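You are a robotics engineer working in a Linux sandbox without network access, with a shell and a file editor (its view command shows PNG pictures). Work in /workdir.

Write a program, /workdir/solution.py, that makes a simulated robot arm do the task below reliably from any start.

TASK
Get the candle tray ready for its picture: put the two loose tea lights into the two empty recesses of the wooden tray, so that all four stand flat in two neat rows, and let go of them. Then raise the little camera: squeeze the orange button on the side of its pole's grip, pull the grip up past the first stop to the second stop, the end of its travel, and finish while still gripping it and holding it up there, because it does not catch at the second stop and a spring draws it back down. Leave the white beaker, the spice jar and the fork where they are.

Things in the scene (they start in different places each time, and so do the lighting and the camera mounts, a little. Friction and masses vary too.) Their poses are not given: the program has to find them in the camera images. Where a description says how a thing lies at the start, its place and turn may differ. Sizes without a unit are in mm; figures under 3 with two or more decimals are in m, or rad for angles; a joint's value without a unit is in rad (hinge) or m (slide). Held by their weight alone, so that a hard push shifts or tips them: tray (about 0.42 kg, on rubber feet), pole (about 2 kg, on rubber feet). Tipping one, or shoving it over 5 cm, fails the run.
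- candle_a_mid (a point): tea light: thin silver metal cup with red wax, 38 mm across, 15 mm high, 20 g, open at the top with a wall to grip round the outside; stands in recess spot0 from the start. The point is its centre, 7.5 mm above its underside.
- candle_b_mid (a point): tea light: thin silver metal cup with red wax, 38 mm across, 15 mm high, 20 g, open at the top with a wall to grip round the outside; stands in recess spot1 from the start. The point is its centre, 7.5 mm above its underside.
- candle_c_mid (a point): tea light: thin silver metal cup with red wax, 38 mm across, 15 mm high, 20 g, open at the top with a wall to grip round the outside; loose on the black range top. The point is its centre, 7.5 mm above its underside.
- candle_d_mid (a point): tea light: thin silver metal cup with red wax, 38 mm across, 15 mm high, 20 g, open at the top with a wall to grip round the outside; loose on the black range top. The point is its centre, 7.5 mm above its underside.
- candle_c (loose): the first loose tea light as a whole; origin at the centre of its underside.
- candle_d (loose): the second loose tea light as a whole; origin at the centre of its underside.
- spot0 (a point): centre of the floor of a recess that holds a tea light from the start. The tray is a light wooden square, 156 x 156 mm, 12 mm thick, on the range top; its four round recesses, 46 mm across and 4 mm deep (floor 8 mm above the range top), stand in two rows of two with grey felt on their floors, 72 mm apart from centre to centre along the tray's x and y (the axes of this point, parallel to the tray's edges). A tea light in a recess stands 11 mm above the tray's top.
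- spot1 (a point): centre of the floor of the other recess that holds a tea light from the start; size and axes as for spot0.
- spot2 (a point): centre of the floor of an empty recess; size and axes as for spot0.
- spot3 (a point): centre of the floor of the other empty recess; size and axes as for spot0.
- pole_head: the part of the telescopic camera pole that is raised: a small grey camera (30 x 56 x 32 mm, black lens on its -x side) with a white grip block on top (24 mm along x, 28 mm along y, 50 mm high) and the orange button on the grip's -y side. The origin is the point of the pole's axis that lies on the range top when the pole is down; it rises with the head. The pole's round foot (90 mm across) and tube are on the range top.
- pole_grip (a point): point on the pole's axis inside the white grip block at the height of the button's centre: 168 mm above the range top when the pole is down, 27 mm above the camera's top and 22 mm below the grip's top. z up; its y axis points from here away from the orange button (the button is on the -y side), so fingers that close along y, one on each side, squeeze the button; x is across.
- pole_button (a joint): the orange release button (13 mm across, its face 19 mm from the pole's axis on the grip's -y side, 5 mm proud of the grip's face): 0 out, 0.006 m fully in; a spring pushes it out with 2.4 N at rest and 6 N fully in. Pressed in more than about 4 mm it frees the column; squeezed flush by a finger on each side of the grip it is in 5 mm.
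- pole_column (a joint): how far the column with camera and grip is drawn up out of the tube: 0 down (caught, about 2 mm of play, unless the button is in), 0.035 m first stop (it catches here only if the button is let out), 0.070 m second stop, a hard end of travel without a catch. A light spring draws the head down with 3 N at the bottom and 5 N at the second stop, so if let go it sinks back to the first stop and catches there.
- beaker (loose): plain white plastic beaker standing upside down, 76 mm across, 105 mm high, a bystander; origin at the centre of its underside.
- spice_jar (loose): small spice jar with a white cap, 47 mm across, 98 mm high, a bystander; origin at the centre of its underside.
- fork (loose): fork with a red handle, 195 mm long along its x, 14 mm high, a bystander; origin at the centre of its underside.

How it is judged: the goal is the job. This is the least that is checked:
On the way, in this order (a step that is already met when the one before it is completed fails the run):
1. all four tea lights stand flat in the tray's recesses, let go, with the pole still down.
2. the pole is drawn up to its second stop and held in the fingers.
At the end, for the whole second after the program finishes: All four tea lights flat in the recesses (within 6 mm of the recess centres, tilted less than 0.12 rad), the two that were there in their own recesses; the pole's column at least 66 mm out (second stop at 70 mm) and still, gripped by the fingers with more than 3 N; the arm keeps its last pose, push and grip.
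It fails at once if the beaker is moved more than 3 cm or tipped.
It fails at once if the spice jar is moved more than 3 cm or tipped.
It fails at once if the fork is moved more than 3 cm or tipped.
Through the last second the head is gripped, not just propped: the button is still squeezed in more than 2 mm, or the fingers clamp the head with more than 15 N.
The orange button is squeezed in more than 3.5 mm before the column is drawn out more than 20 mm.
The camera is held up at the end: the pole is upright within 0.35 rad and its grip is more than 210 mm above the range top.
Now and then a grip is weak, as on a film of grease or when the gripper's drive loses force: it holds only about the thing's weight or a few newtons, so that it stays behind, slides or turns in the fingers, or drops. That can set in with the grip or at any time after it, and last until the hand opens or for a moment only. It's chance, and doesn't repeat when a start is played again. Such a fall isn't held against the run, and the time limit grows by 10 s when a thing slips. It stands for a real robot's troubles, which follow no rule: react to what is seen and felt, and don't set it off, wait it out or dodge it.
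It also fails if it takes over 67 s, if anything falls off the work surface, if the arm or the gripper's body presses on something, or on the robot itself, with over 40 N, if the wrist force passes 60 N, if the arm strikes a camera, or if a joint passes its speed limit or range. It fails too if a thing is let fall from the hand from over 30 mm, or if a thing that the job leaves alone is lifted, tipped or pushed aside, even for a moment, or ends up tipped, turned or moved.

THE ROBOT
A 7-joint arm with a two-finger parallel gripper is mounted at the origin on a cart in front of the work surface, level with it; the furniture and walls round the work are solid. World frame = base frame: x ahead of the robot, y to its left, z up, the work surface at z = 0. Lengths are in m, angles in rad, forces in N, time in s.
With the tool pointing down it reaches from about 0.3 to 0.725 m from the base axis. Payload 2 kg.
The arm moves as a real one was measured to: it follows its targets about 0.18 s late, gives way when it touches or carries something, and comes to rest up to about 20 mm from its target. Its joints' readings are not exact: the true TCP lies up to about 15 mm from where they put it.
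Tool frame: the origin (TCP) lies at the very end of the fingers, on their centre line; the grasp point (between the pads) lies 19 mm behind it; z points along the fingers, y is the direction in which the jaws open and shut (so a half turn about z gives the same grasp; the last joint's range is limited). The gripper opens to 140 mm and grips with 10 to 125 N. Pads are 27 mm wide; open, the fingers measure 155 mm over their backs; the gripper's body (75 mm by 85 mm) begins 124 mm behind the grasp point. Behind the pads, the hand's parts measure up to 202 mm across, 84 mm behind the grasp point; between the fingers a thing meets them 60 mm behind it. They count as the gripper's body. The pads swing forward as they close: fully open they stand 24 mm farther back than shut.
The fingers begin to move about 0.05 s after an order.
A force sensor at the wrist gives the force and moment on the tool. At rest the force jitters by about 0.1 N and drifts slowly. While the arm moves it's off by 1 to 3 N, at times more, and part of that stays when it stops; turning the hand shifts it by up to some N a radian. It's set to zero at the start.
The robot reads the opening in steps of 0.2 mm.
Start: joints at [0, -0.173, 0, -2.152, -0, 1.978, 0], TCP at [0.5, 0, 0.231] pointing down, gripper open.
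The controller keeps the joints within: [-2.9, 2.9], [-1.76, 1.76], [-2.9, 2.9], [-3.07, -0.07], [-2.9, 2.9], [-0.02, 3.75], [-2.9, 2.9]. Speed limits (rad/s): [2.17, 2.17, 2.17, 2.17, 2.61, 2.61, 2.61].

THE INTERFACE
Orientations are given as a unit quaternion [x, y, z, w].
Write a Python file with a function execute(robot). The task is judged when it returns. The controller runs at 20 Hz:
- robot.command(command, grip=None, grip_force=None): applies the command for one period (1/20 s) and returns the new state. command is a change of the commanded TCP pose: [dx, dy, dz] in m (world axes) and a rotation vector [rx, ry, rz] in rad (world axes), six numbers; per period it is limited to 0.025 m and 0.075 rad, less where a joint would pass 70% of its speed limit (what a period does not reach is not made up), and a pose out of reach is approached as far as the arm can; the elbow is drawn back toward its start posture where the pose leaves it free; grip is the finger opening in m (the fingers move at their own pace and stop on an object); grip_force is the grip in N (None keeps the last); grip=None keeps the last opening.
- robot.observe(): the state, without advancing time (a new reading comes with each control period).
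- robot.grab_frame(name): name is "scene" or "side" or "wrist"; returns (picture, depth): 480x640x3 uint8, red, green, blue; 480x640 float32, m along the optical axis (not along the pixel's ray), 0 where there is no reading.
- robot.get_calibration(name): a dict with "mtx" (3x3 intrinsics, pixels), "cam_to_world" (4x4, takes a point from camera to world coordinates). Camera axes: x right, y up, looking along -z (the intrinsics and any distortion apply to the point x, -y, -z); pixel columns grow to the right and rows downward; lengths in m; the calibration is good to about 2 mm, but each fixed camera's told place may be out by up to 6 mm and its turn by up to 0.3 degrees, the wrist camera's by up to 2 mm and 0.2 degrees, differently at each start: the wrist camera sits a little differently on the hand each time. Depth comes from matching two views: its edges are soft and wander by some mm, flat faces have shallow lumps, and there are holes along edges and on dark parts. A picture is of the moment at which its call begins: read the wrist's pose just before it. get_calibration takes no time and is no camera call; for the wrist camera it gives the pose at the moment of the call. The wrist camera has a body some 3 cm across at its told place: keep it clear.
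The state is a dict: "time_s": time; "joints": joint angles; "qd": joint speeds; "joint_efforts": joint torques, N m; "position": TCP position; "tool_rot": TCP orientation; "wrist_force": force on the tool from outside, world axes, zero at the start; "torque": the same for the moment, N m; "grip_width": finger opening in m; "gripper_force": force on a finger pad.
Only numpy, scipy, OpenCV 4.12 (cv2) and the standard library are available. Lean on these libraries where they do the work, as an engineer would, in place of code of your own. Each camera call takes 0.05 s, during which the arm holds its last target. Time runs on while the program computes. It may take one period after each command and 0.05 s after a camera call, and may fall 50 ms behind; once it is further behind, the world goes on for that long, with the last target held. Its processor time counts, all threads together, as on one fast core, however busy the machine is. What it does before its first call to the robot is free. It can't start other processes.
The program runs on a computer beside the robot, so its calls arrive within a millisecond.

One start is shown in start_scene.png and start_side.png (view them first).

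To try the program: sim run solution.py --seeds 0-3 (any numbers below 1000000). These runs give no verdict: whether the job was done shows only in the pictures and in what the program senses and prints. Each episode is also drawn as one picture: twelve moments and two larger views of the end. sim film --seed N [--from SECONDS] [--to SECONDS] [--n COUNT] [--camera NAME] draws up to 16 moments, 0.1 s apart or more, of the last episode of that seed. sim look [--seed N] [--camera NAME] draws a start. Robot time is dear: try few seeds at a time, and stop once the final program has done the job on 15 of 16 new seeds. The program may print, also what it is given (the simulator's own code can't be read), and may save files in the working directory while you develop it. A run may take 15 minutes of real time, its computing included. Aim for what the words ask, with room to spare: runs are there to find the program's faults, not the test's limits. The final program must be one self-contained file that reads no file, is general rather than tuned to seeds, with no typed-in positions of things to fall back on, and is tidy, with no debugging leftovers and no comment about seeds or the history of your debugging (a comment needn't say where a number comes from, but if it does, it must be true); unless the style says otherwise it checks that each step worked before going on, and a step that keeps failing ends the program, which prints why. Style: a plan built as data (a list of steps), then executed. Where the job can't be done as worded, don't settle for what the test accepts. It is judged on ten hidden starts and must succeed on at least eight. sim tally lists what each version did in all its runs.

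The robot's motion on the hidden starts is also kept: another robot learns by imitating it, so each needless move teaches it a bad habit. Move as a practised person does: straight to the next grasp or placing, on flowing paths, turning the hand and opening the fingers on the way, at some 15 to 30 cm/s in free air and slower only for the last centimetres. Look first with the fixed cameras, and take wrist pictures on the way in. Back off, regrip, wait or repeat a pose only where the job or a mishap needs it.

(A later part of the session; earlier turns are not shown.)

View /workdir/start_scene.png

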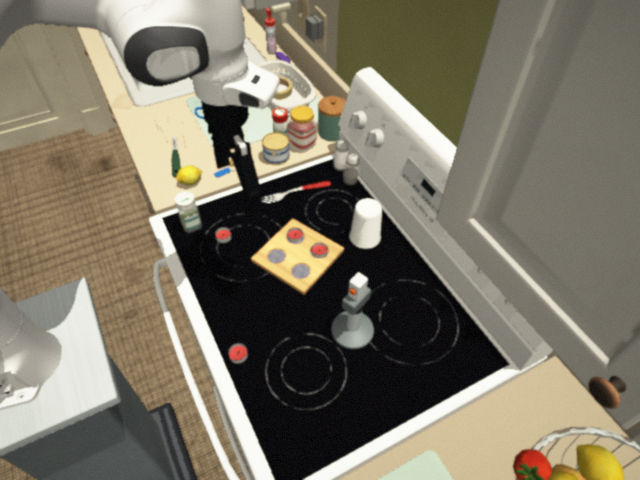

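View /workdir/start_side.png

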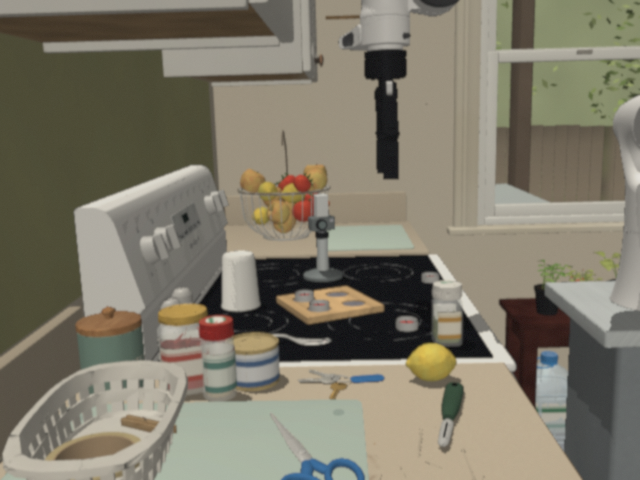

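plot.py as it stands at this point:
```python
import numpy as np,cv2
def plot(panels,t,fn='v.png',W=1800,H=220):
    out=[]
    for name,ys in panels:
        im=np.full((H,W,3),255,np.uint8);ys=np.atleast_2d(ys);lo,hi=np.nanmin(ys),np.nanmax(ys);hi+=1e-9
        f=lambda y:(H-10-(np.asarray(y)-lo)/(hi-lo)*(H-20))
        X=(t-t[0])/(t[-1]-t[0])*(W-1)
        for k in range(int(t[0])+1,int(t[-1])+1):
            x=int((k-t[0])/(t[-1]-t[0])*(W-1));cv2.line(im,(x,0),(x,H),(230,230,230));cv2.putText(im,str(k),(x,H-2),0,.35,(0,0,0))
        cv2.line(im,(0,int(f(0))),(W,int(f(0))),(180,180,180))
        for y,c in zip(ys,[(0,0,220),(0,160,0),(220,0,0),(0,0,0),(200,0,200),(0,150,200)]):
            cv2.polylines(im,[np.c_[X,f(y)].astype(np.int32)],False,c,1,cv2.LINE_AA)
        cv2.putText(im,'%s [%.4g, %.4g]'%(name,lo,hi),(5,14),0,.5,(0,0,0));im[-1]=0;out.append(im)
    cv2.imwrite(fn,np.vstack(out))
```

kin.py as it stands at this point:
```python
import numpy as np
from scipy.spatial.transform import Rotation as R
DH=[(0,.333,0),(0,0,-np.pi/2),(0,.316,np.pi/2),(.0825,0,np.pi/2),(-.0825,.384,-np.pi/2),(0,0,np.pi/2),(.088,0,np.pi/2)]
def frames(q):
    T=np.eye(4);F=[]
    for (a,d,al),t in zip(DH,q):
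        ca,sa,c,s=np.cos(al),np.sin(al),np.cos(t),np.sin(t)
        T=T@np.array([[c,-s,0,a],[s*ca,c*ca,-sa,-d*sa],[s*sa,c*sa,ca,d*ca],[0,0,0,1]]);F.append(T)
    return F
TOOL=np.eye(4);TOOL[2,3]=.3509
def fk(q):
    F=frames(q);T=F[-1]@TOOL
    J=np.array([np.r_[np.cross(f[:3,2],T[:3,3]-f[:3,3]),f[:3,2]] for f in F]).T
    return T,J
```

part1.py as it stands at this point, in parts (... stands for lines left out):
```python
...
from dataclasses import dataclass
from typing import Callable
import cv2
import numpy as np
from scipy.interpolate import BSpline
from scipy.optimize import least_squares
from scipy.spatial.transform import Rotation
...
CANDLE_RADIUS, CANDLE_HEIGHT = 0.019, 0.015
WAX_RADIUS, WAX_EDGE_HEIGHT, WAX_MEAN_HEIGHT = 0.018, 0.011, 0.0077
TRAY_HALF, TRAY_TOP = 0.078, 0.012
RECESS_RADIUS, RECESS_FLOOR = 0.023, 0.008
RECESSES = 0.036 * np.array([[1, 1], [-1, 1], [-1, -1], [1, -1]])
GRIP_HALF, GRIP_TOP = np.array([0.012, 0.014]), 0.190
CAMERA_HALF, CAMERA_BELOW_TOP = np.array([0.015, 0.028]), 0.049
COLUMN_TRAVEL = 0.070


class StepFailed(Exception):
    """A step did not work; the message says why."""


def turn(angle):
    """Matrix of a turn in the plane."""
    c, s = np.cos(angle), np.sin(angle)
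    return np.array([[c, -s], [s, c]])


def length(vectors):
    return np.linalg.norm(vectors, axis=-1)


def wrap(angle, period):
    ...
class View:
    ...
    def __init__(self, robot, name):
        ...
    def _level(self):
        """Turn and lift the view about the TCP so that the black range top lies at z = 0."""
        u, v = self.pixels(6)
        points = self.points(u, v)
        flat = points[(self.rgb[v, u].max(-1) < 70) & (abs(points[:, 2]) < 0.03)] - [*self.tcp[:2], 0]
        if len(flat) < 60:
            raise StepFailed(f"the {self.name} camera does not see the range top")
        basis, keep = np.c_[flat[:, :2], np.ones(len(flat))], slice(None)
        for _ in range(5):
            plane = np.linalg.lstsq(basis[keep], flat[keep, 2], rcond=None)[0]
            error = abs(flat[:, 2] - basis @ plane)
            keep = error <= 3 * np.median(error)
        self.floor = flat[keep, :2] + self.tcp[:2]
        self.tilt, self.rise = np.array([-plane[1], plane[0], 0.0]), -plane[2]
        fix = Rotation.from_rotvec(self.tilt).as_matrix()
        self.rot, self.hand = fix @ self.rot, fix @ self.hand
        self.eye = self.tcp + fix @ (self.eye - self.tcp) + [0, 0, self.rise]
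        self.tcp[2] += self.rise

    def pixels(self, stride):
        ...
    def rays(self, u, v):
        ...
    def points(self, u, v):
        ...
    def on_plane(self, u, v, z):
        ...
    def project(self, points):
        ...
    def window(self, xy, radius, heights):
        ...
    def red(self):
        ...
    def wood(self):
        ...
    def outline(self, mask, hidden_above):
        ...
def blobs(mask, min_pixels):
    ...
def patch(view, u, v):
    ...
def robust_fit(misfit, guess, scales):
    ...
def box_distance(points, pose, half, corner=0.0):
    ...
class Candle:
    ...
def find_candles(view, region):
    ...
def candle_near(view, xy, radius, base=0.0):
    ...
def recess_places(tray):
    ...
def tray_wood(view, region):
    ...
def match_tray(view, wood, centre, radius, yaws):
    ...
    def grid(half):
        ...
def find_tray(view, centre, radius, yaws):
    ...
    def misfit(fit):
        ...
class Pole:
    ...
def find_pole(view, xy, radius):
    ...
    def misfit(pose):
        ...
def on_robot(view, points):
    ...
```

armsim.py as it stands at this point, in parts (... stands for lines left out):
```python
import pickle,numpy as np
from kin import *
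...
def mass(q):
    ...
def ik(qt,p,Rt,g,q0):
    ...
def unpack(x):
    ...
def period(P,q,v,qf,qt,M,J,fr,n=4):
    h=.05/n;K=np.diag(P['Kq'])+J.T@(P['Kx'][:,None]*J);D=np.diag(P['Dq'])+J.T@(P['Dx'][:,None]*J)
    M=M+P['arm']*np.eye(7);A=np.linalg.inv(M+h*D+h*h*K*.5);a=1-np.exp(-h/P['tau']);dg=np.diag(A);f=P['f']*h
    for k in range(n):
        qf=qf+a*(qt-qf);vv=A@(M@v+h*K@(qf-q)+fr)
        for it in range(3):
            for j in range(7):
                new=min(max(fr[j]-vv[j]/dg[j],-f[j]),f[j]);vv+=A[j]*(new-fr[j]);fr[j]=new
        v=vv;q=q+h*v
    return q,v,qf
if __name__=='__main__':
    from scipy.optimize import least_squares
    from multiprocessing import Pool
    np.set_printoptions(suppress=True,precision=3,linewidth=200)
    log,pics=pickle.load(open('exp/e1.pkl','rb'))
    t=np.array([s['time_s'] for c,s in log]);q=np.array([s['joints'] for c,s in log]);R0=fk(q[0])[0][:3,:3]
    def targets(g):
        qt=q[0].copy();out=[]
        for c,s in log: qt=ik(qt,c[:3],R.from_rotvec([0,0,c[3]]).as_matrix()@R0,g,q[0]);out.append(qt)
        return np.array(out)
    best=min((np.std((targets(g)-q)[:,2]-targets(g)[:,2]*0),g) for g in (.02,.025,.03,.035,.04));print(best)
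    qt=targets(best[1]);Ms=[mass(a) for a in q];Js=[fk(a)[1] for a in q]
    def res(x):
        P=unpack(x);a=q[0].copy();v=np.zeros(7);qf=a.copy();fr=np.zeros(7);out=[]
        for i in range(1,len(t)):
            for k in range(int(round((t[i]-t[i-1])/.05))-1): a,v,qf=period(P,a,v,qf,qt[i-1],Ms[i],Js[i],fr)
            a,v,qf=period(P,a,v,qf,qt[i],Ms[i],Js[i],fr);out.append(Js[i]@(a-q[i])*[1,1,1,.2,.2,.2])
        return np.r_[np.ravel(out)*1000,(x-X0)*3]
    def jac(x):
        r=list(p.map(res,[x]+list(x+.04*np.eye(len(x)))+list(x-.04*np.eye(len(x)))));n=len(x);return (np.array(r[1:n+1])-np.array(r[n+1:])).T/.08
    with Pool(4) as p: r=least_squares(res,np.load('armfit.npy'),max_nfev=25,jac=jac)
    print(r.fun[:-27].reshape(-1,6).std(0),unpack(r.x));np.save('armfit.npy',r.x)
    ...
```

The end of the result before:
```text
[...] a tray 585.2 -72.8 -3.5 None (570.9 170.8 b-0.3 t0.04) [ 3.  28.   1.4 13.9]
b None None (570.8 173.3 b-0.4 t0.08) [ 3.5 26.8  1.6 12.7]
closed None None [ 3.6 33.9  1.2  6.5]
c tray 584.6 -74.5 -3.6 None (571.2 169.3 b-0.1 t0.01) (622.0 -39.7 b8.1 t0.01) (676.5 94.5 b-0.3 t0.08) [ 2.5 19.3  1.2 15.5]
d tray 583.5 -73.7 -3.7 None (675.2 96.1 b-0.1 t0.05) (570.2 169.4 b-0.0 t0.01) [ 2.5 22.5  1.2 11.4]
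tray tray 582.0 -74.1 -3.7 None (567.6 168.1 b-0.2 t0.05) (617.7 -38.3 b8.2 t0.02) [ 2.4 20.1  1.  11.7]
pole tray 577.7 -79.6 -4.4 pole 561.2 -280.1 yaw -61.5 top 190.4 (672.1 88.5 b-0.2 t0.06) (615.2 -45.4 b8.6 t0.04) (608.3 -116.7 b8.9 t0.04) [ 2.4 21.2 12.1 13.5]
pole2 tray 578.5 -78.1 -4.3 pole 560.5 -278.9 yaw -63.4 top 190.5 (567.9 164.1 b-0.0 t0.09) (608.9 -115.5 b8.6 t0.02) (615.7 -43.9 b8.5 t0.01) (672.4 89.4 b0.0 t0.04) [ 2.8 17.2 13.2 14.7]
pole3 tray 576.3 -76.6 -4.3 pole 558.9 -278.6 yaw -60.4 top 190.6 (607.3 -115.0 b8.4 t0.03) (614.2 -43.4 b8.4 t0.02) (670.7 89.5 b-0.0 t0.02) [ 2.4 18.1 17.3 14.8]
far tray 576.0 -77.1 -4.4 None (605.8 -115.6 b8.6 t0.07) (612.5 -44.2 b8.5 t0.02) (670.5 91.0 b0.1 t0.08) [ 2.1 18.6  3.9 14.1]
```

```bash
cd /workdir; python3 - <<'E'
s=open('part1.py').read()
s=s.replace('''"""Turn and lift the view about the TCP so that the black range top lies at z = 0."""''','''"""Turn and lift the view, about the point under the TCP, to put the range top at z = 0."""''')
s=s.replace('''        points = self.points(u, v)
        flat = points[(self.rgb[v, u].max(-1) < 70) & (abs(points[:, 2]) < 0.03)] - [*self.tcp[:2], 0]
''','''        points, pivot = self.points(u, v), np.array([*self.tcp[:2], 0.0])
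        flat = points[(self.rgb[v, u].max(-1) < 70) & (abs(points[:, 2]) < 0.03)] - pivot
''')
s=s.replace("flat[keep, :2] + self.tcp[:2]","flat[keep, :2] + pivot[:2]")
s=s.replace('''        self.eye = self.tcp + fix @ (self.eye - self.tcp) + [0, 0, self.rise]
        self.tcp[2] += self.rise
''','''        self.eye, self.tcp = (pivot + fix @ (p - pivot) + [0, 0, self.rise] for p in (self.eye, self.tcp))
''')
s=s.replace('''COLUMN_TRAVEL = 0.070
''','''COLUMN_TRAVEL = 0.070

# How the hand holds them.
CANDLE_OPENING, CANDLE_FORCE, CANDLE_TIP_HEIGHT = 0.055, 20.0, 0.0045
POLE_OPENING, POLE_FORCE, POLE_TIP_DEPTH = 0.062, 40.0, 0.038

# How it moves.
PERIOD = 0.05
SPEED, TURN_SPEED, ACCELERATION, LANDING_SPEED = 0.27, 1.0, 0.9, 0.025
LOOK_DISTANCES = (0.17, 0.10, 0.05)   # wrist pictures are taken this far from a goal
MAX_TRIES = 4
''')
open('part1.py','w').write(s)
E
cat > part2.py <<'E'


# ------------------------------------------------------------------ free space and paths

class Obstacles:
    """Height map of what stands round the arm, and of what hangs over it."""

    CELL, ORIGIN, SHAPE = 0.004, np.array([0.1, -0.8]), (200, 400)
    LEVELS = np.r_[0.0, 0.0125, 0.024, np.arange(0.04, 0.29, 0.015)]
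    OVERHEAD_LEVELS = np.arange(0.40, 0.81, 0.05)

    def __init__(self):
        self.height = np.zeros(self.SHAPE, np.float32)
        self.overhead = np.full(self.SHAPE, np.inf, np.float32)
        self._below = self._above = None

    def _cells(self, xy):
        index = ((xy - self.ORIGIN) / self.CELL).astype(int)
        return index[..., 0].clip(0, self.SHAPE[0] - 1), index[..., 1].clip(0, self.SHAPE[1] - 1)

    def add(self, view, lowest):
        """Take in a picture. Points under the height `lowest` are within its depth noise."""
        u, v = view.pixels(2 if view.name != "wrist" else 3)
        jump = cv2.morphologyEx(view.depth, cv2.MORPH_GRADIENT, np.ones((3, 3), np.uint8))
        sound = (view.depth[v, u] > 0) & (jump[v, u] < 0.025 * view.depth[v, u])
        u, v = u[sound], v[sound]
        points = view.points(u, v)
        keep = ~on_robot(view, points) & (length(points[:, :2]) < 0.9) & (points[:, 2] > -0.02)
        u, v, points = u[keep], v[keep], points[keep]
        z = points[:, 2]
        hanging = z > 0.35
        if hanging.any():
            np.minimum.at(self.overhead, self._cells(points[hanging, :2]), z[hanging])
            self._above = None
        # Thin bright things such as the fork's tines stand higher than their depth shows.
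        bright = view.rgb[v, u].max(-1) > 75
        z = np.where(z > np.where(bright, lowest, 2.5 * lowest), np.maximum(z, 0.01), 0)
        seen = np.full(self.SHAPE, -1.0, np.float32)
        np.maximum.at(seen, self._cells(points[~hanging, :2]), z[~hanging].astype(np.float32))
        if view.name == "wrist":   # its view of low things is the best there is
            self.height[(seen >= 0) & (self.height < 0.03)] = 0
        self.height = np.maximum(self.height, seen)
        self._below = None

    def paint(self, outline, height):
        """Set the height within a convex outline, unless something tall stands there."""
        mask = np.zeros(self.SHAPE, np.uint8)
        cv2.fillConvexPoly(mask, np.stack(self._cells(outline)[::-1], -1).astype(np.int32), 1)
        self.height[(mask > 0) & (self.height < 0.045)] = height
        self._below = None

    def _distances(self, layers):
        return self.CELL * (np.array([cv2.distanceTransform((~layer).astype(np.uint8), cv2.DIST_L2, 3)
                                      for layer in layers]) - 0.5)

    def shortfall(self, poses, discs, margin, headroom):
        """Sum of squares of what the hand's discs lack of a sideways margin, for each pose.

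        A disc is [x, y, radius, height of its underside] from the TCP; whatever comes within
        `headroom` of its underside counts as being beside it.
        """
        if self._below is None:
            self._below = self._distances(self.height > z + 1e-4 for z in self.LEVELS)
        if self._above is None:
            self._above = self._distances(self.overhead < z for z in self.OVERHEAD_LEVELS)
        x, y, z, yaw = np.moveaxis(poses, -1, 0)[..., None]
        c, s = np.cos(yaw), np.sin(yaw)
        centres = np.stack([x + c * discs[:, 0] - s * discs[:, 1], y + s * discs[:, 0] + c * discs[:, 1]], -1)
        level = np.searchsorted(self.LEVELS, z + discs[:, 3] - np.asarray(headroom)[..., None]).clip(1) - 1
        room = self._below[(level, *self._cells(centres))] - discs[:, 2]
        level = np.searchsorted(self.OVERHEAD_LEVELS[:-1], poses[..., 2] + WRIST_TOP)
        wrist_room = self._above[(level, *self._cells(poses[..., :2]))] - WRIST_RADIUS
        room = np.concatenate([room, wrist_room[..., None]], -1)
        return (np.maximum(np.asarray(margin)[..., None] - room, 0) ** 2).sum(-1)


WRIST_TOP, WRIST_RADIUS = 0.45, 0.055


def hand_discs(opening, camera, carrying=False):
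    """Upright discs that cover the hand, its camera and the camera's line of sight."""
    discs = [[0, 0, 0.03, 0.075], [*camera, 0.03, 0.195],
             [*(0.35 * camera), 0.012, 0.08], [*(0.7 * camera), 0.02, 0.17]]
    for side in (-1, 1):
        discs += [[x, side * (opening / 2 + 0.004), 0.006, 0.0] for x in (-0.009, 0.009)]
        discs += [[0, side * (opening / 2 + 0.015), 0.022, 0.06], [0, side * 0.035, 0.04, 0.115]]
    if carrying:
        discs.append([0, 0, CANDLE_RADIUS, -CANDLE_TIP_HEIGHT])
    return np.array(discs)


def circle(xy, radius):
    return xy + radius * np.array([turn(a)[0] for a in np.arange(16) * np.pi / 8])


def ease(t):
    t = np.clip(t, 0, 1)
    return t * t * (3 - 2 * t)


def arch_basis(samples):
    return BSpline.design_matrix(np.linspace(0, 7, samples), np.r_[0, 0, 0:8, 7, 7].astype(float), 2).toarray()


def plan_path(obstacles, discs, start, goal, lift, drop):
    """The shortest clear arch that leaves straight up by `lift` and comes straight down by `drop`."""
    span = goal[:2] - start[:2]
    if length(span) < 0.012 and abs(goal[3] - start[3]) < 0.2:
        share = np.linspace(0, 1, 60)
        path = start + ease(2 * share)[:, None] * (goal - start)
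        path[:, 2] = start[2] + share * (goal[2] - start[2])
        return path
    aside = turn(np.pi / 2) @ span / max(length(span), 1e-6)
    leave, arrive = start[2] + 1.3 * lift, goal[2] + 1.3 * drop
    heights = np.array([0.075, 0.11, 0.15, 0.20, 0.25, 0.29])
    firsts = np.r_[leave + 0.5 * lift, heights[heights > (leave + 0.02 if lift else 0.1)]]
    lasts = np.r_[arrive + 0.025, heights[heights > arrive + 0.045]]
    first, last, lean, bow = (a.ravel() for a in np.meshgrid(
        firsts, lasts, [0.0, 0.2], [0, 0.05, -0.05, 0.11, -0.11, 0.18, -0.18]))
    zero = np.zeros_like(first)
    along = np.c_[zero, zero, zero, lean, zero + 0.5, 1 - lean, zero + 1, zero + 1, zero + 1]
    across = bow[:, None] * [0, 0, 0, 0.6, 1, 0.6, 0, 0, 0]
    z = np.c_[zero + start[2], zero + start[2] + 0.7 * lift, zero + leave, first, (first + last) / 2, last,
              zero + arrive, zero + goal[2] + 0.7 * drop, zero + goal[2]]
    controls = np.dstack([start[:2] + along[..., None] * span + across[..., None] * aside, z])

    def poses(controls, samples):
        points = arch_basis(samples) @ controls
        run = np.cumsum(length(np.diff(points, axis=-2, prepend=points[..., :1, :])), -1)
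        share = ease((run - lift) / np.maximum(run[..., -1:] - lift - drop, 1e-3))
        return np.concatenate([points, (start[3] + share * (goal[3] - start[3]))[..., None]], -1), run

    paths, runs = poses(controls, 36)
    cost, tested = runs[:, -1].copy(), np.zeros(len(runs), bool)
    while not tested[cost.argmin()]:
        batch = np.argsort(np.where(tested, np.inf, cost))[:24]
        batch = batch[~tested[batch]]
        xy = paths[batch, :, :2]
        from_ends = np.minimum(length(xy - start[:2]), length(xy - goal[:2]))
        lack = obstacles.shortfall(paths[batch], discs, np.minimum(0.008 + 0.5 * from_ends, 0.03),
                                   np.minimum(0.7 * from_ends, 0.025))
        cost[batch] += 2e4 * (lack * (from_ends > 0.002) * np.gradient(runs[batch], axis=1)).sum(1)
        tested[batch] = True
    return poses(controls[cost.argmin()], 120)[0]


def speed_profile(path):
    """The distinct poses of a path, the distance along it (turning counted in) and the speed at each."""
    weights = [1, 1, 1, SPEED / TURN_SPEED]
    path = path[np.r_[True, length(np.diff(path, axis=0) * weights) > 1e-6]]
    run = np.r_[0, np.cumsum(length(np.diff(path, axis=0) * weights))]
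    speed = np.minimum(SPEED, LANDING_SPEED + 2.6 * (run[-1] - run))
    if len(path) > 2:
        bend = length(np.gradient(np.gradient(path[:, :3], run, axis=0), run, axis=0))
        speed = np.minimum(speed, np.maximum(np.sqrt(1.5 * ACCELERATION / (bend + 1e-6)), 0.1))
    for i in range(len(run) - 2, -1, -1):
        speed[i] = min(speed[i], np.sqrt(speed[i + 1] ** 2 + 2 * ACCELERATION * (run[i + 1] - run[i])))
    return path, run, speed


# ------------------------------------------------------------------ the arm

class Arm:
    """Makes the hand follow levelled poses in spite of the arm's lag, friction and joint errors.

    Inside, a pose is six numbers as the robot reads them: position, tilt about x and y, and yaw.
    Feedback acts on the gap between the measured pose and that of a frictionless arm with the
    same lag.
    """

    LAGS, LEAD = (0.11, 0.085), 0.09
    GAIN = np.array([1.2, 1.2, 1.2, 0.5, 0.5, 0.5])
    DAMPING = np.array([0.12, 0.12, 0.12, 0.0, 0.0, 0.0])
    INTEGRAL = np.array([6.0, 6.0, 6.0, 2.0, 2.0, 2.5])
    DOWN = Rotation.from_rotvec([np.pi, 0, 0])

    def __init__(self, robot):
        self.robot, self.state = robot, robot.observe()
        self.opening, self.grip_force = self.state["grip_width"], CANDLE_FORCE
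        self.levelling = np.zeros(3)   # tilt about the radial and tangential axes, and rise
        self.measured_levelling = np.zeros(3)
        self.reading = self._read(0.0)
        self.commanded, self.aim = self.reading.copy(), self.reading.copy()
        self.ideal = [self.reading.copy(), self.reading.copy()]
        self.error, self.push, self.lead = np.zeros(6), np.zeros(6), np.zeros(6)
        self.target, self.velocity = self.pose, np.zeros(4)
        self.usual_force = self.force
        self.elapsed = PERIOD

    @property
    def force(self):
        return np.array(self.state["wrist_force"])

    @property
    def width(self):
        return self.state["grip_width"]

    @property
    def pose(self):
        x, y, z, _, _, yaw = self.reading
        tilt = self._tilt(self.reading)
        return np.array([x + tilt[1] * z, y - tilt[0] * z, z + self.levelling[2], yaw])

    def _tilt(self, place):
        return turn(np.arctan2(place[1], place[0])) @ self.levelling[:2]

    def _read(self, last_yaw):
        axes = Rotation.from_quat(self.state["tool_rot"]).as_matrix()
        yaw = last_yaw + wrap(np.arctan2(axes[1, 0], axes[0, 0]) - last_yaw, 2 * np.pi)
        return np.array([*self.state["position"], axes[1, 2], -axes[0, 2], yaw])

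    def _rotation(self, pose):
        return Rotation.from_rotvec([pose[3], pose[4], 0]) * Rotation.from_rotvec([0, 0, pose[5]]) * self.DOWN

    def look(self):
        """Take a wrist picture; the range top in it tells how the arm's readings are tilted."""
        view = View(self.robot, "wrist")
        self.measured_levelling = np.r_[view.tilt[:2] @ turn(np.arctan2(view.tcp[1], view.tcp[0])), view.rise]
        return view

    def _advance(self):
        """Bring the readings and the ideal arm up to the present."""
        state = self.robot.observe()
        periods = round((state["time_s"] - self.state["time_s"]) / PERIOD)
        if periods:
            self.state = state
            self.reading = self._read(self.reading[5])
            for _ in range(2 * periods):
                source = self.aim
                for stage, lag in zip(self.ideal, self.LAGS):
                    stage += (source - stage) * PERIOD / (PERIOD + 2 * lag)
                    source = stage
            self.usual_force = self.usual_force + 0.1 * (self.force - self.usual_force)
        return periods * PERIOD

    def follow(self, pose, yielding=False):
        """Head for a pose for one period. A yielding arm does not build up its push."""
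        waited = self._advance()
        self.velocity = (pose - self.target) / (PERIOD + waited)
        self.target = np.array(pose)
        self.levelling += 0.25 * (self.measured_levelling - self.levelling)
        x, y, z, yaw = pose + self.LEAD * self.velocity
        z, tilt = z - self.levelling[2], self._tilt(pose)
        aim = np.array([x - tilt[1] * z, y + tilt[0] * z, z, -tilt[0], -tilt[1], yaw])

        error = self.ideal[-1] - self.reading
        if not yielding:
            self.push = (self.push + self.INTEGRAL * PERIOD * error).clip(-0.04, 0.04)
        feedback = self.push + self.GAIN * error + self.DAMPING * (error - self.error) / (PERIOD + waited)
        self.error = error
        step = aim + feedback - self.commanded
        step[:3] *= min(1, 0.022 / max(length(step[:3]), 1e-9))
        step[3:] *= min(1, 0.072 / max(length(step[3:]), 1e-9))
        spin = self._rotation(self.commanded + step) * self._rotation(self.commanded).inv()
        self.commanded = self.commanded + step
        self.aim = self.commanded - feedback
        self.robot.command([*step[:3], *spin.as_rotvec()], grip=self.opening, grip_force=self.grip_force)
        self._advance()

    def stay(self, seconds, yielding=False):
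        for _ in range(round(seconds / PERIOD)):
            self.follow(self.target, yielding)
E
cat > tc.py <<'E'
import numpy as np,sys
exec(open('part1.py').read()+open('part2.py').read())
import armsim,kin
from plot import plot
class Sim:
    def __init__(s,x):
        s.P=armsim.unpack(x);s.q=np.array([0,-.173,0,-2.152,0,1.978,0]);s.qt=s.q.copy();s.qf=s.q.copy();s.v=np.zeros(7);s.fr=np.zeros(7);s.t=0;T=kin.fk(s.q)[0];s.p=T[:3,3].copy();s.R=T[:3,:3]
    def tick(s):
        s.q,s.v,s.qf=armsim.period(s.P,s.q,s.v,s.qf,s.qt,armsim.mass(s.q),kin.fk(s.q)[1],s.fr);s.t+=.05
    def observe(s):
        T=kin.fk(s.q)[0];return dict(time_s=s.t,position=T[:3,3],tool_rot=Rotation.from_matrix(T[:3,:3]).as_quat(),grip_width=.05,wrist_force=np.zeros(3))
    def command(s,c,**k):
        s.p=s.p+c[:3];s.R=Rotation.from_rotvec(c[3:]).as_matrix()@s.R;s.qt=armsim.ik(s.qt,s.p,s.R,.03,None);s.tick()
goals=[(.57,.17,.005,0),(.54,-.04,.013,0),(.42,-.33,.005,-.6),(.53,-.11,.013,-.6),(.67,.1,.005,.4),(.47,.03,.013,.4),(.6,-.25,.152,-1.1)]
def run(x,log=None):
    r=Sim(x);a=Arm(r);a.measured_levelling=np.array([-.026,-.003,-.002]);ob=Obstacles();out=[]
    for k,g in enumerate(goals):
        g=np.array(g);path,run,sp=speed_profile(plan_path(ob,hand_discs(.055,np.array([-.08,.02])),a.target,g,.02 if k else 0,.03))
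        s=v=0;looks=list(LOOK_DISTANCES);dt=.05;e=[];n=0
        while n<6:
            v=min(v+ACCELERATION*dt,np.interp(s,run,sp));s=min(s+v*dt,run[-1]);n+=s==run[-1]
            a.follow(np.array([np.interp(s,run,c) for c in path.T]));dt=.05
            if looks and length(a.pose[:3]-g[:3])<looks[0]: looks.pop(0);r.tick();dt=.1
            if run[-1]-s<.012: e.append(length(a.pose[:2]-g[:2]))
            if log is not None: log.append(np.r_[r.t,a.error,a.pose,a.pose-g,a.commanded[:3]-a.aim[:3]])
        out.append((max(e),e[-1],abs(a.pose[2]-g[2])))
    return np.array(out)*1000
if __name__=='__main__':
    np.set_printoptions(suppress=True,precision=2,linewidth=200)
    x=np.load('armfit.npy');x2=armsim.X0.copy();x2[26]=np.log(.08);x2[14:21]=x[14:21]
    from multiprocessing import Pool
    def f(p):
        Arm.GAIN[:3],Arm.DAMPING[:3],Arm.INTEGRAL[:3]=p;a=run(x);b=run(x2);return p,a.mean(0),a.max(0),b.mean(0),b.max(0)
    with Pool(4) as P:
        for o in P.map(f,[(g,d,i) for g in (.5,1.2,2,3) for d in (.05,.15,.25) for i in (4,8,12)]): print(*o)
E
OMP_NUM_THREADS=1 python3 tc.py
```

```text
(0.5, 0.05, 4) [7.39 3.68 1.98] [8.74 6.3  4.1 ] [4.88 1.64 1.05] [6.94 2.79 3.16]
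(0.5, 0.05, 8) [12.1   7.98 14.02] [14.8  13.36 22.67] [4.37 2.02 3.06] [6.9  4.19 5.48]
(0.5, 0.05, 12) [35.65 27.04 24.21] [41.88 37.2  40.38] [7.21 4.83 4.13] [10.4   6.77 10.14]
(0.5, 0.15, 4) [5.84 2.22 0.67] [9.18 4.13 2.3 ] [4.22 2.15 0.76] [5.78 3.91 2.06]
(0.5, 0.15, 8) [6.54 2.98 2.37] [8.32 5.67 4.24] [4.43 1.21 1.26] [5.92 2.14 2.74]
(0.5, 0.15, 12) [7.77 4.11 5.65] [10.38  7.42 12.01] [4.1  1.54 1.76] [6.31 2.27 3.25]
(0.5, 0.25, 4) [4.65 2.09 0.97] [7.79 3.1  1.42] [3.7  2.18 0.57] [4.89 3.33 1.17]
(0.5, 0.25, 8) [5.54 2.68 1.54] [7.12 6.19 2.47] [3.86 1.45 1.12] [5.52 2.13 2.68]
(0.5, 0.25, 12) [6.14 2.79 1.8 ] [7.9  5.78 4.19] [4.11 1.33 1.36] [5.6  2.   2.58]
(1.2, 0.05, 4) [9.05 3.57 2.11] [10.53  6.73  3.97] [4.11 0.8  0.72] [5.79 1.46 1.48]
(1.2, 0.05, 8) [14.83  8.96  5.28] [19.96 13.16 10.85] [4.98 0.99 1.39] [6.32 1.74 3.07]
(1.2, 0.05, 12) [32.32 17.82  8.41] [45.53 32.87 18.52] [8.62 4.24 3.76] [12.26  9.57  7.05]
(1.2, 0.15, 4) [5.83 1.3  1.16] [7.1  1.92 1.82] [3.23 1.16 0.8 ] [4.69 1.95 1.32]
(1.2, 0.15, 8) [7.49 2.19 1.55] [8.8  4.19 3.44] [3.64 0.52 0.63] [5.37 1.32 1.35]
(1.2, 0.15, 12) [11.62  6.06  2.47] [13.31  8.24  4.86] [3.95 0.78 0.68] [5.8  1.27 1.47]
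(1.2, 0.25, 4) [4.26 1.71 0.76] [5.83 2.69 1.45] [2.85 1.5  0.82] [3.82 2.31 1.1 ]
(1.2, 0.25, 8) [5.66 2.02 0.39] [7.16 4.87 1.28] [3.19 0.84 0.84] [4.39 1.49 1.87]
(1.2, 0.25, 12) [7.43 2.36 0.71] [10.21  4.44  1.87] [3.51 0.7  1.01] [4.85 0.99 1.61]
(2, 0.05, 4) [14.4   9.53  2.26] [17.49 13.95  8.06] [3.54 1.48 1.31] [5.3  2.4  2.39]
(2, 0.05, 8) [20.51 11.9   7.85] [25.27 19.62 16.65] [4.77 2.07 2.49] [6.82 3.7  4.67]
(2, 0.05, 12) [24.51 16.29 15.41] [33.05 24.83 34.02] [7.57 4.09 4.97] [11.46  7.39  9.31]
(2, 0.15, 4) [7.43 3.25 1.89] [8.98 5.22 3.43] [2.79 0.98 0.71] [4.15 1.82 1.34]
(2, 0.15, 8) [10.54  4.5   3.08] [15.39  7.91  5.94] [3.46 0.86 0.42] [5.14 1.59 0.63]
(2, 0.15, 12) [16.27  8.7   3.9 ] [20.74 15.24  8.68] [3.95 1.05 0.42] [5.85 2.33 0.64]
(2, 0.25, 4) [5.7  2.17 0.48] [7.9  3.55 1.5 ] [2.52 1.   0.8 ] [3.46 1.66 1.32]
(2, 0.25, 8) [6.5  2.71 1.09] [9.24 3.86 2.12] [2.95 0.65 0.77] [3.87 1.13 1.36]
(2, 0.25, 12) [8.   3.25 1.43] [10.75  3.71  2.49] [3.26 0.49 0.84] [4.21 0.95 1.42]
(3, 0.05, 4) [16.53 10.84  4.69] [18.65 14.49 11.63] [4.25 2.74 1.78] [5.83 4.5  3.14]
(3, 0.05, 8) [19.89 14.92  8.29] [23.62 21.19 15.57] [6.76 5.51 2.31] [9.35 7.52 4.7 ]
(3, 0.05, 12) [19.04  9.91 13.58] [25.64 21.07 20.2 ] [8.66 4.82 4.54] [13.78  8.29  7.65]
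(3, 0.15, 4) [10.81  6.5   3.52] [15.54 10.84 10.54] [2.81 0.99 1.2 ] [4.73 2.01 1.67]
(3, 0.15, 8) [15.16  7.87  4.87] [18.97 12.26 12.84] [3.33 1.39 1.3 ] [5.58 3.58 3.29]
(3, 0.15, 12) [17.47  8.91  3.13] [24.22 13.86  9.27] [4.59 1.74 1.42] [6.61 4.52 2.17]
(3, 0.25, 4) [8.83 4.25 2.9 ] [14.55  6.98  6.3 ] [2.43 0.62 0.7 ] [3.97 1.06 1.48]
(3, 0.25, 8) [10.4   4.13  3.06] [12.39  8.93  5.54] [3.03 0.57 0.73] [4.26 1.13 1.35]
(3, 0.25, 12) [11.43  7.16  4.45] [16.17 11.09 10.01] [3.43 0.66 1.18] [4.26 1.05 3.18]
```

```bash
cd /workdir; cat > tc2.py <<'E'
exec(open('tc.py').read().split("if __name__")[0])
x=np.load('armfit.npy');Arm.GAIN[:3],Arm.DAMPING[:3],Arm.INTEGRAL[:3]=1.2,.25,5
L=[];print(run(x,L).round(1));L=np.array(L)
plot([('err',L[:,1:4].T*1000),('rot',L[:,4:7].T*1000),('pose',L[:,7:10].T),('togoal',np.clip(L[:,11:14].T*1000,-15,15)),('fb',L[:,15:18].T*1000),('speed',length(np.gradient(L[:,7:10],L[:,0],axis=0)))],L[:,0])
E
python3 tc2.py
```

View /workdir/v.png

```text
[[3.3 1.  1.3]
 [6.2 2.  0.5]
 [6.2 2.5 0.7]
 [4.2 0.8 0.3]
 [2.5 1.6 0.9]
 [5.2 3.4 0.6]
 [3.9 1.6 1. ]]
```

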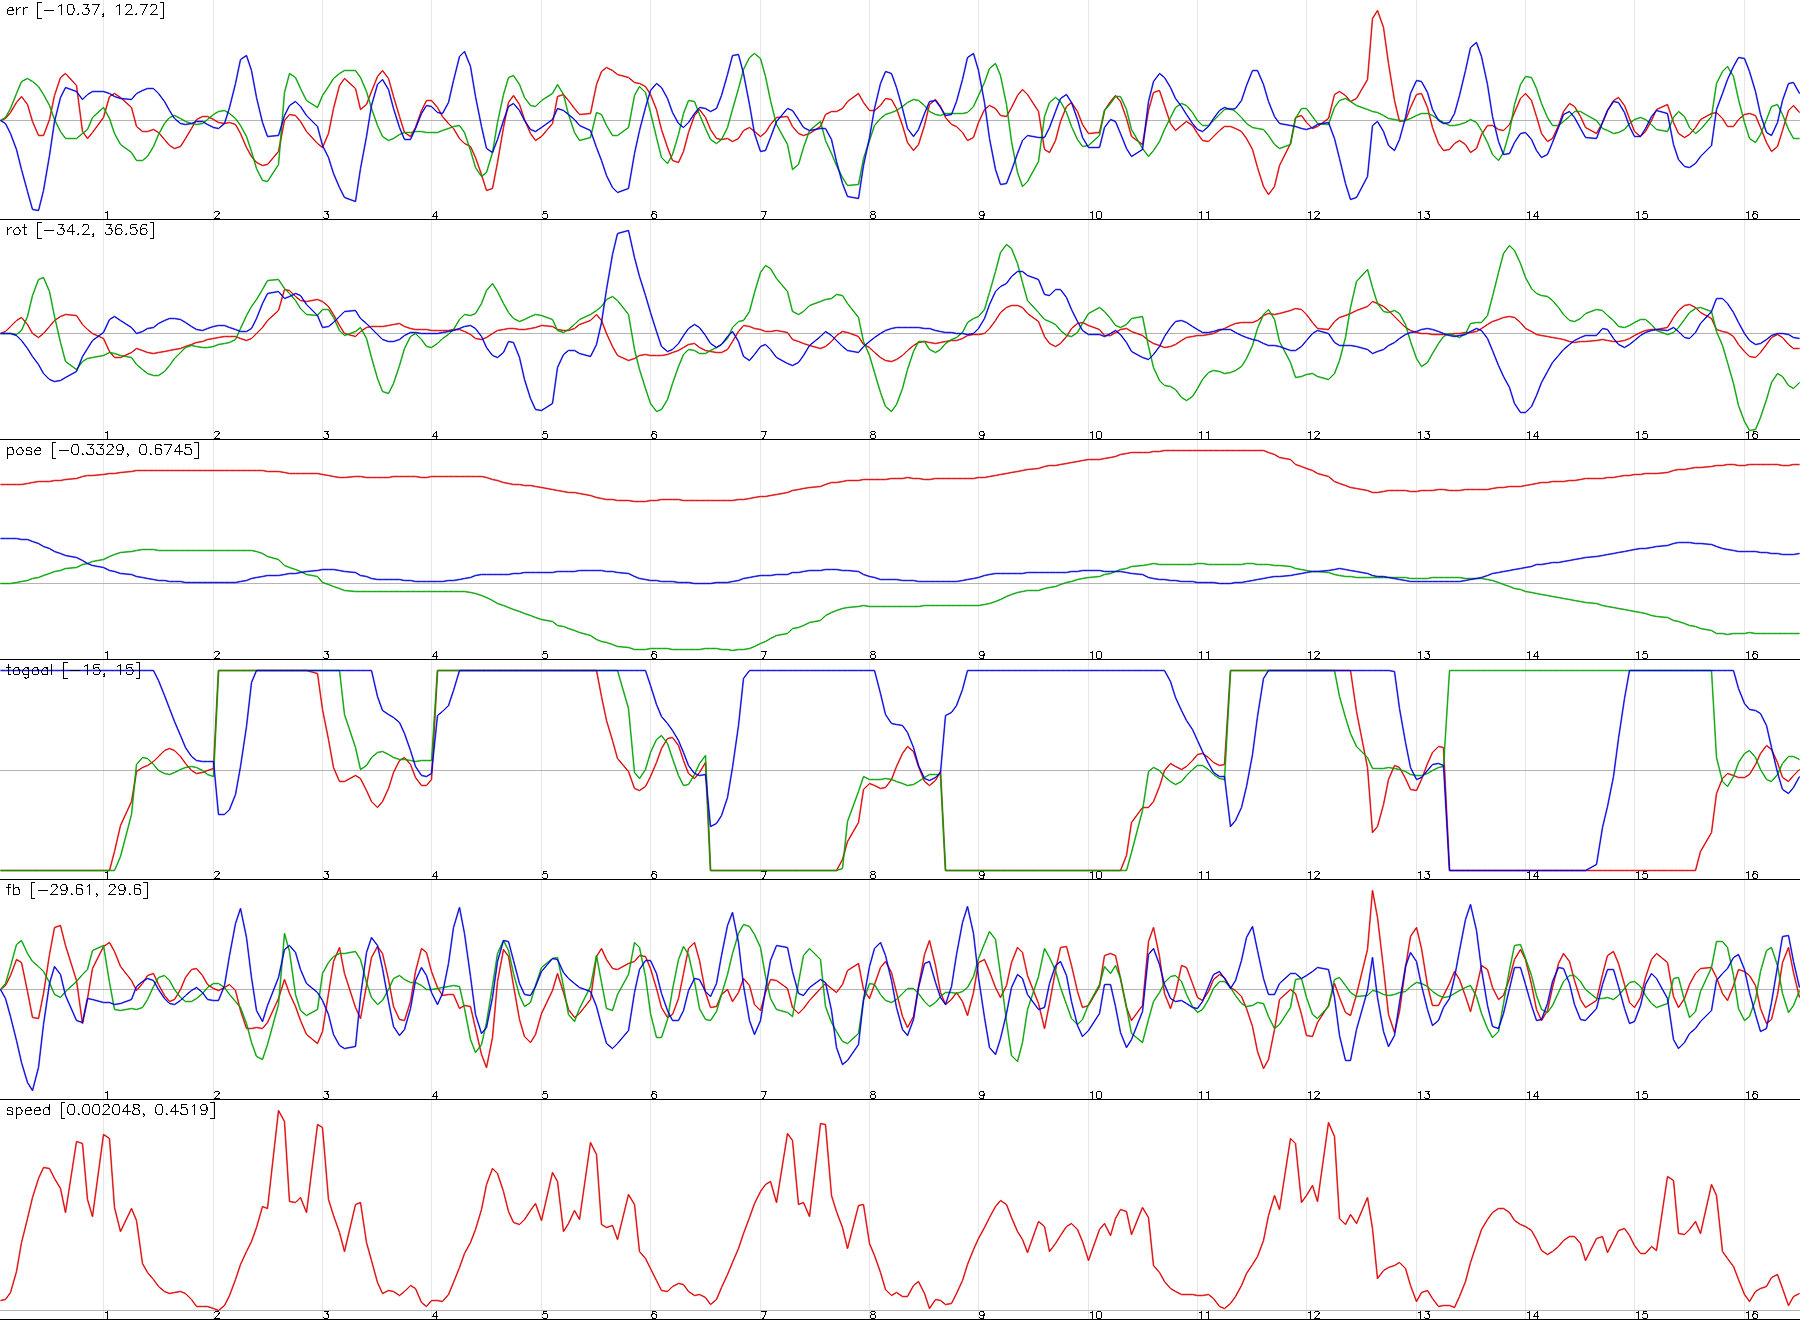

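```bash
cd /workdir; cat > id2.py <<'E'
import pickle,numpy as np
from armsim import *
from plot import plot
np.set_printoptions(suppress=True,precision=3,linewidth=200)
log,pics=pickle.load(open('exp/e1.pkl','rb'))
t=np.array([s['time_s'] for c,s in log]);q=np.array([s['joints'] for c,s in log]);qd=np.array([s['qd'] for c,s in log]);tau=np.array([s['joint_efforts'] for c,s in log]);R0=fk(q[0])[0][:3,:3]
qt=q[0].copy();out=[]
for c,s in log: qt=ik(qt,c[:3],R.from_rotvec([0,0,c[3]]).as_matrix()@R0,.03,q[0]);out.append(qt)
qt=np.array(out)
def grav(q):
    F=frames(q);G=np.zeros((7,28))
    for i in range(7):
        for j in range(i+1):
            z=F[j][:3,2];G[j,4*i]=np.cross(z,F[i][:3,3]-F[j][:3,3])[2]
            for k in range(3): G[j,4*i+1+k]=np.cross(z,F[i][:3,k])[2]
    return G
G=np.array([grav(a) for a in q]);J=np.array([fk(a)[1] for a in q])
tt=np.arange(0,t[-1]+.001,.005);idx=np.round(t/.005).astype(int)
def filt(delay,T,interp):
    k=np.searchsorted(t-.05,tt-delay+1e-6).clip(1)-1;u=qt[k]
    if interp: u=np.array([np.convolve(np.r_[[c[0]]*9,c],np.ones(10)/10,'valid') for c in u.T]).T
    from scipy.signal import lfilter
    a=np.exp(-.005/T);y=lfilter([0,1-a],[1,-a],u-u[0],axis=0)+u[0];return y[idx]
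res=[]
for interp in (0,1):
 for delay in (0,.02,.04,.06,.08):
  for T in (.002,.02,.04,.07,.1):
    e=filt(delay,T,interp)-q;I=np.eye(7)
    def cart(v,s): return np.einsum('nki,nkj,nj->ni',J[:,s],J[:,s],v)[...,None]
    A=np.concatenate([e[:,:,None]*I,-qd[:,:,None]*I,cart(e,slice(0,3)),cart(e,slice(3,6)),-cart(qd,slice(0,3)),-cart(qd,slice(3,6)),G],-1)
    w=np.linalg.lstsq(A.reshape(-1,A.shape[-1]),tau.ravel(),rcond=1e-8)[0];r=tau-A@w;res.append((r.std(),interp,delay,T,w[:18],r.std(0),tau-G@w[18:],A[...,:18]@w[:18]))
res.sort(key=lambda a:a[0])
for r in res[:6]: print(*r[:6])
r=res[0];plot([('j%d'%(j+1),[r[6][:,j],r[7][:,j],np.clip(qd[:,j]*20,-.3,.3)]) for j in range(7)],t)
E
python3 id2.py
```

View /workdir/v.png

```text
0.27954041366178234 0 0 0.1 [ 50.516  54.726  67.118  23.141  28.601  30.654  11.617   2.564   6.894   3.872   3.644   5.295   2.898   1.092 199.558   7.322  18.709   0.948] [0.46  0.202 0.351 0.283 0.093 0.179 0.136]
0.2805026946332043 0 0.02 0.07 [ 51.383  53.919  67.027  23.172  27.773  30.188  11.661   3.35    7.384   4.725   3.977   5.686   3.226   1.25  200.182   7.528  21.115   1.076] [0.457 0.208 0.354 0.287 0.092 0.18  0.131]
0.2809711976754785 1 0 0.07 [ 51.736  54.536  67.034  22.934  28.384  30.587  11.669   3.214   7.381   4.491   3.894   5.799   3.185   1.212 204.899   7.76   20.99    1.077] [0.461 0.205 0.353 0.287 0.09  0.182 0.128]
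0.281379895377565 0 0 0.07 [ 49.981  51.362  66.713  24.028  25.405  28.483  11.506   3.914   7.378   5.663   4.312   5.101   3.368   1.393 180.633   6.453  21.397   1.039] [0.442 0.224 0.358 0.294 0.1   0.175 0.147]
0.2816879189046111 0 0.04 0.04 [ 51.839  53.384  66.903  23.227  27.107  29.904  11.752   3.895   7.756   5.338   4.241   5.98    3.476   1.376 200.681   7.633  22.929   1.164] [0.457 0.211 0.356 0.289 0.09  0.182 0.128]
0.28203114067114 1 0.04 0.002 [ 50.809  51.34   66.717  23.862  25.126  28.586  11.711   4.431   7.836   6.213   4.57    5.635   3.644   1.526 186.408   6.926  23.575   1.166] [0.446 0.224 0.358 0.294 0.096 0.178 0.139]
```

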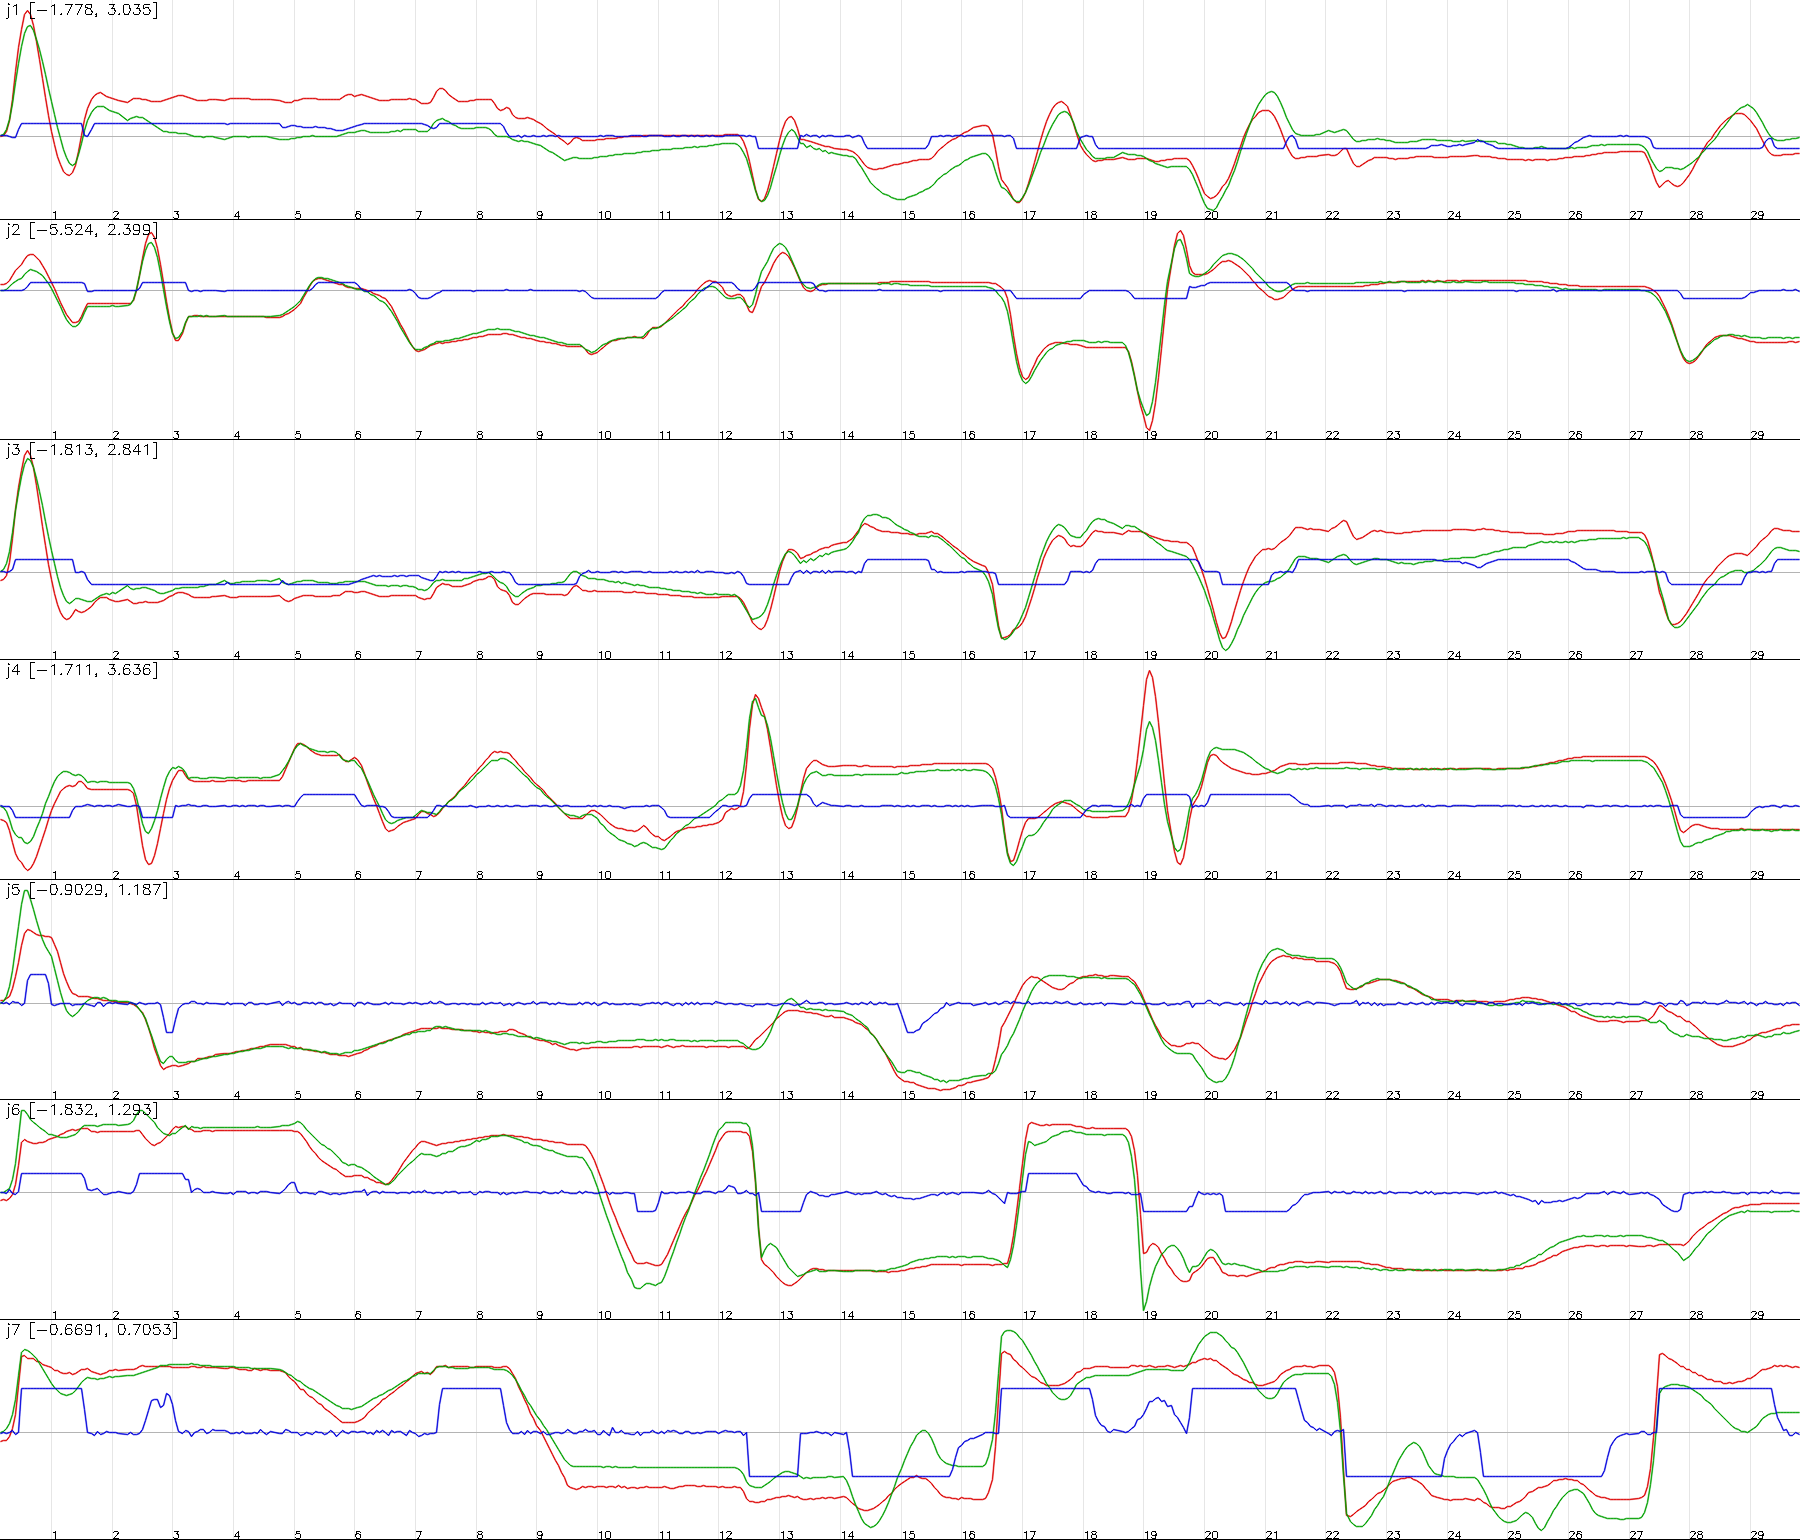

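```bash
cd /workdir; cat > id3.py <<'E'
exec(open('id2.py').read().split("res=[]")[0])
from scipy.linalg import null_space
import kin
N=np.array([null_space(j)[:,0] for j in J]);N*=np.sign(N[:,2:3])
def Jat(d):
    old=kin.TOOL[2,3];kin.TOOL[2,3]=d;r=np.array([fk(a)[1] for a in q]);kin.TOOL[2,3]=old;return r
res=[]
for d in (.107,.2,.3509):
 Jd=Jat(d)
 for interp,delay,T in [(0,0,.1),(0,0,.07),(0,.02,.07),(0,.04,.04),(0,.06,.002),(0,.08,.002),(1,.04,.002),(1,.06,.002),(1,.0,.07),(1,.02,.04),(1,0,.04),(1,.02,.02),(1,.04,.02),(1,0.02,.002)]:
    e=filt(delay,T,interp)-q;I=np.eye(7)
    def cart(v,s): return np.einsum('nki,nkj,nj->ni',Jd[:,s],Jd[:,s],v)[...,None]
    A=np.concatenate([e[:,:,None]*I,-qd[:,:,None]*I,cart(e,slice(0,3)),cart(e,slice(3,6)),-cart(qd,slice(0,3)),-cart(qd,slice(3,6)),G],-1)
    w=np.array([40,30,50,25,35,25,10.])
    for it in range(3):
        kn=w[:7]*N;kn/=np.linalg.norm(kn,axis=1)[:,None];P=I-kn[:,:,None]*kn[:,None]
        w=np.linalg.lstsq((P@A).reshape(-1,A.shape[-1]),(P@tau[...,None]).ravel(),rcond=1e-8)[0]
    r=(P@(tau-A@w)[...,None])[...,0];res.append((r.std(),d,interp,delay,T,w[:18],r.std(0),tau-G@w[18:],r))
res.sort(key=lambda a:a[0])
for r in res[:8]: print(*r[:7])
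r=res[0];plot([('j%d'%(j+1),[r[7][:,j],r[8][:,j],np.clip(qd[:,j]*20,-.3,.3)]) for j in range(7)],t)
E
python3 id3.py
```

```text
0.07995457362565982 0.107 1 0.06 0.002 [ 27.466  31.751  28.126  26.878  29.008  24.224  11.002   4.681   7.084   3.29    6.227   2.943   2.114   1.193 352.321  10.204  34.523   1.498] [0.1   0.055 0.082 0.08  0.055 0.029 0.122]
0.08184075039757334 0.107 1 0.04 0.02 [ 26.955  32.033  28.432  27.063  28.433  24.082  11.142   4.723   7.098   3.6     6.285   2.851   2.148   1.238 340.659   9.818  33.78    1.474] [0.094 0.063 0.077 0.093 0.057 0.035 0.122]
0.0839383553748363 0.107 1 0.0 0.07 [ 23.391  32.872  25.274  27.169  28.683  24.209  11.427   3.709   6.844   3.418   5.899   3.005   1.9     1.151 330.848   9.014  29.239   1.265] [0.09  0.07  0.07  0.101 0.062 0.042 0.126]
0.08474684817230305 0.107 1 0.02 0.04 [ 25.695  32.439  27.823  27.219  28.034  23.982  11.297   4.519   7.05    3.773   6.237   2.797   2.114   1.25  329.283   9.303  32.106   1.401] [0.09  0.072 0.072 0.105 0.06  0.041 0.124]
0.08767942895161819 0.107 0 0.08 0.002 [ 27.242  32.308  30.012  27.353  27.428  23.778  11.29    5.1     7.192   4.231   6.494   2.609   2.273   1.34  322.26    9.282  33.553   1.472] [0.09  0.077 0.074 0.113 0.06  0.045 0.126]
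0.08768175864894028 0.107 0 0.06 0.002 [ 27.242  32.308  30.013  27.353  27.427  23.778  11.29    5.1     7.192   4.231   6.494   2.609   2.273   1.34  322.254   9.282  33.553   1.472] [0.09  0.077 0.074 0.113 0.06  0.045 0.126]
0.08769610000792126 0.107 0 0.02 0.07 [ 23.268  33.055  25.895  27.325  28.1    24.048  11.49    3.881   6.882   3.679   5.991   2.856   1.956   1.197 320.632   8.668  29.003   1.254] [0.088 0.077 0.069 0.113 0.063 0.047 0.128]
0.08773695419475079 0.107 0 0.04 0.04 [ 25.625  32.582  28.3    27.34   27.6    23.852  11.356   4.643   7.082   4.01    6.311   2.686   2.157   1.289 321.112   9.031  31.858   1.391] [0.088 0.078 0.071 0.115 0.061 0.045 0.126]
```

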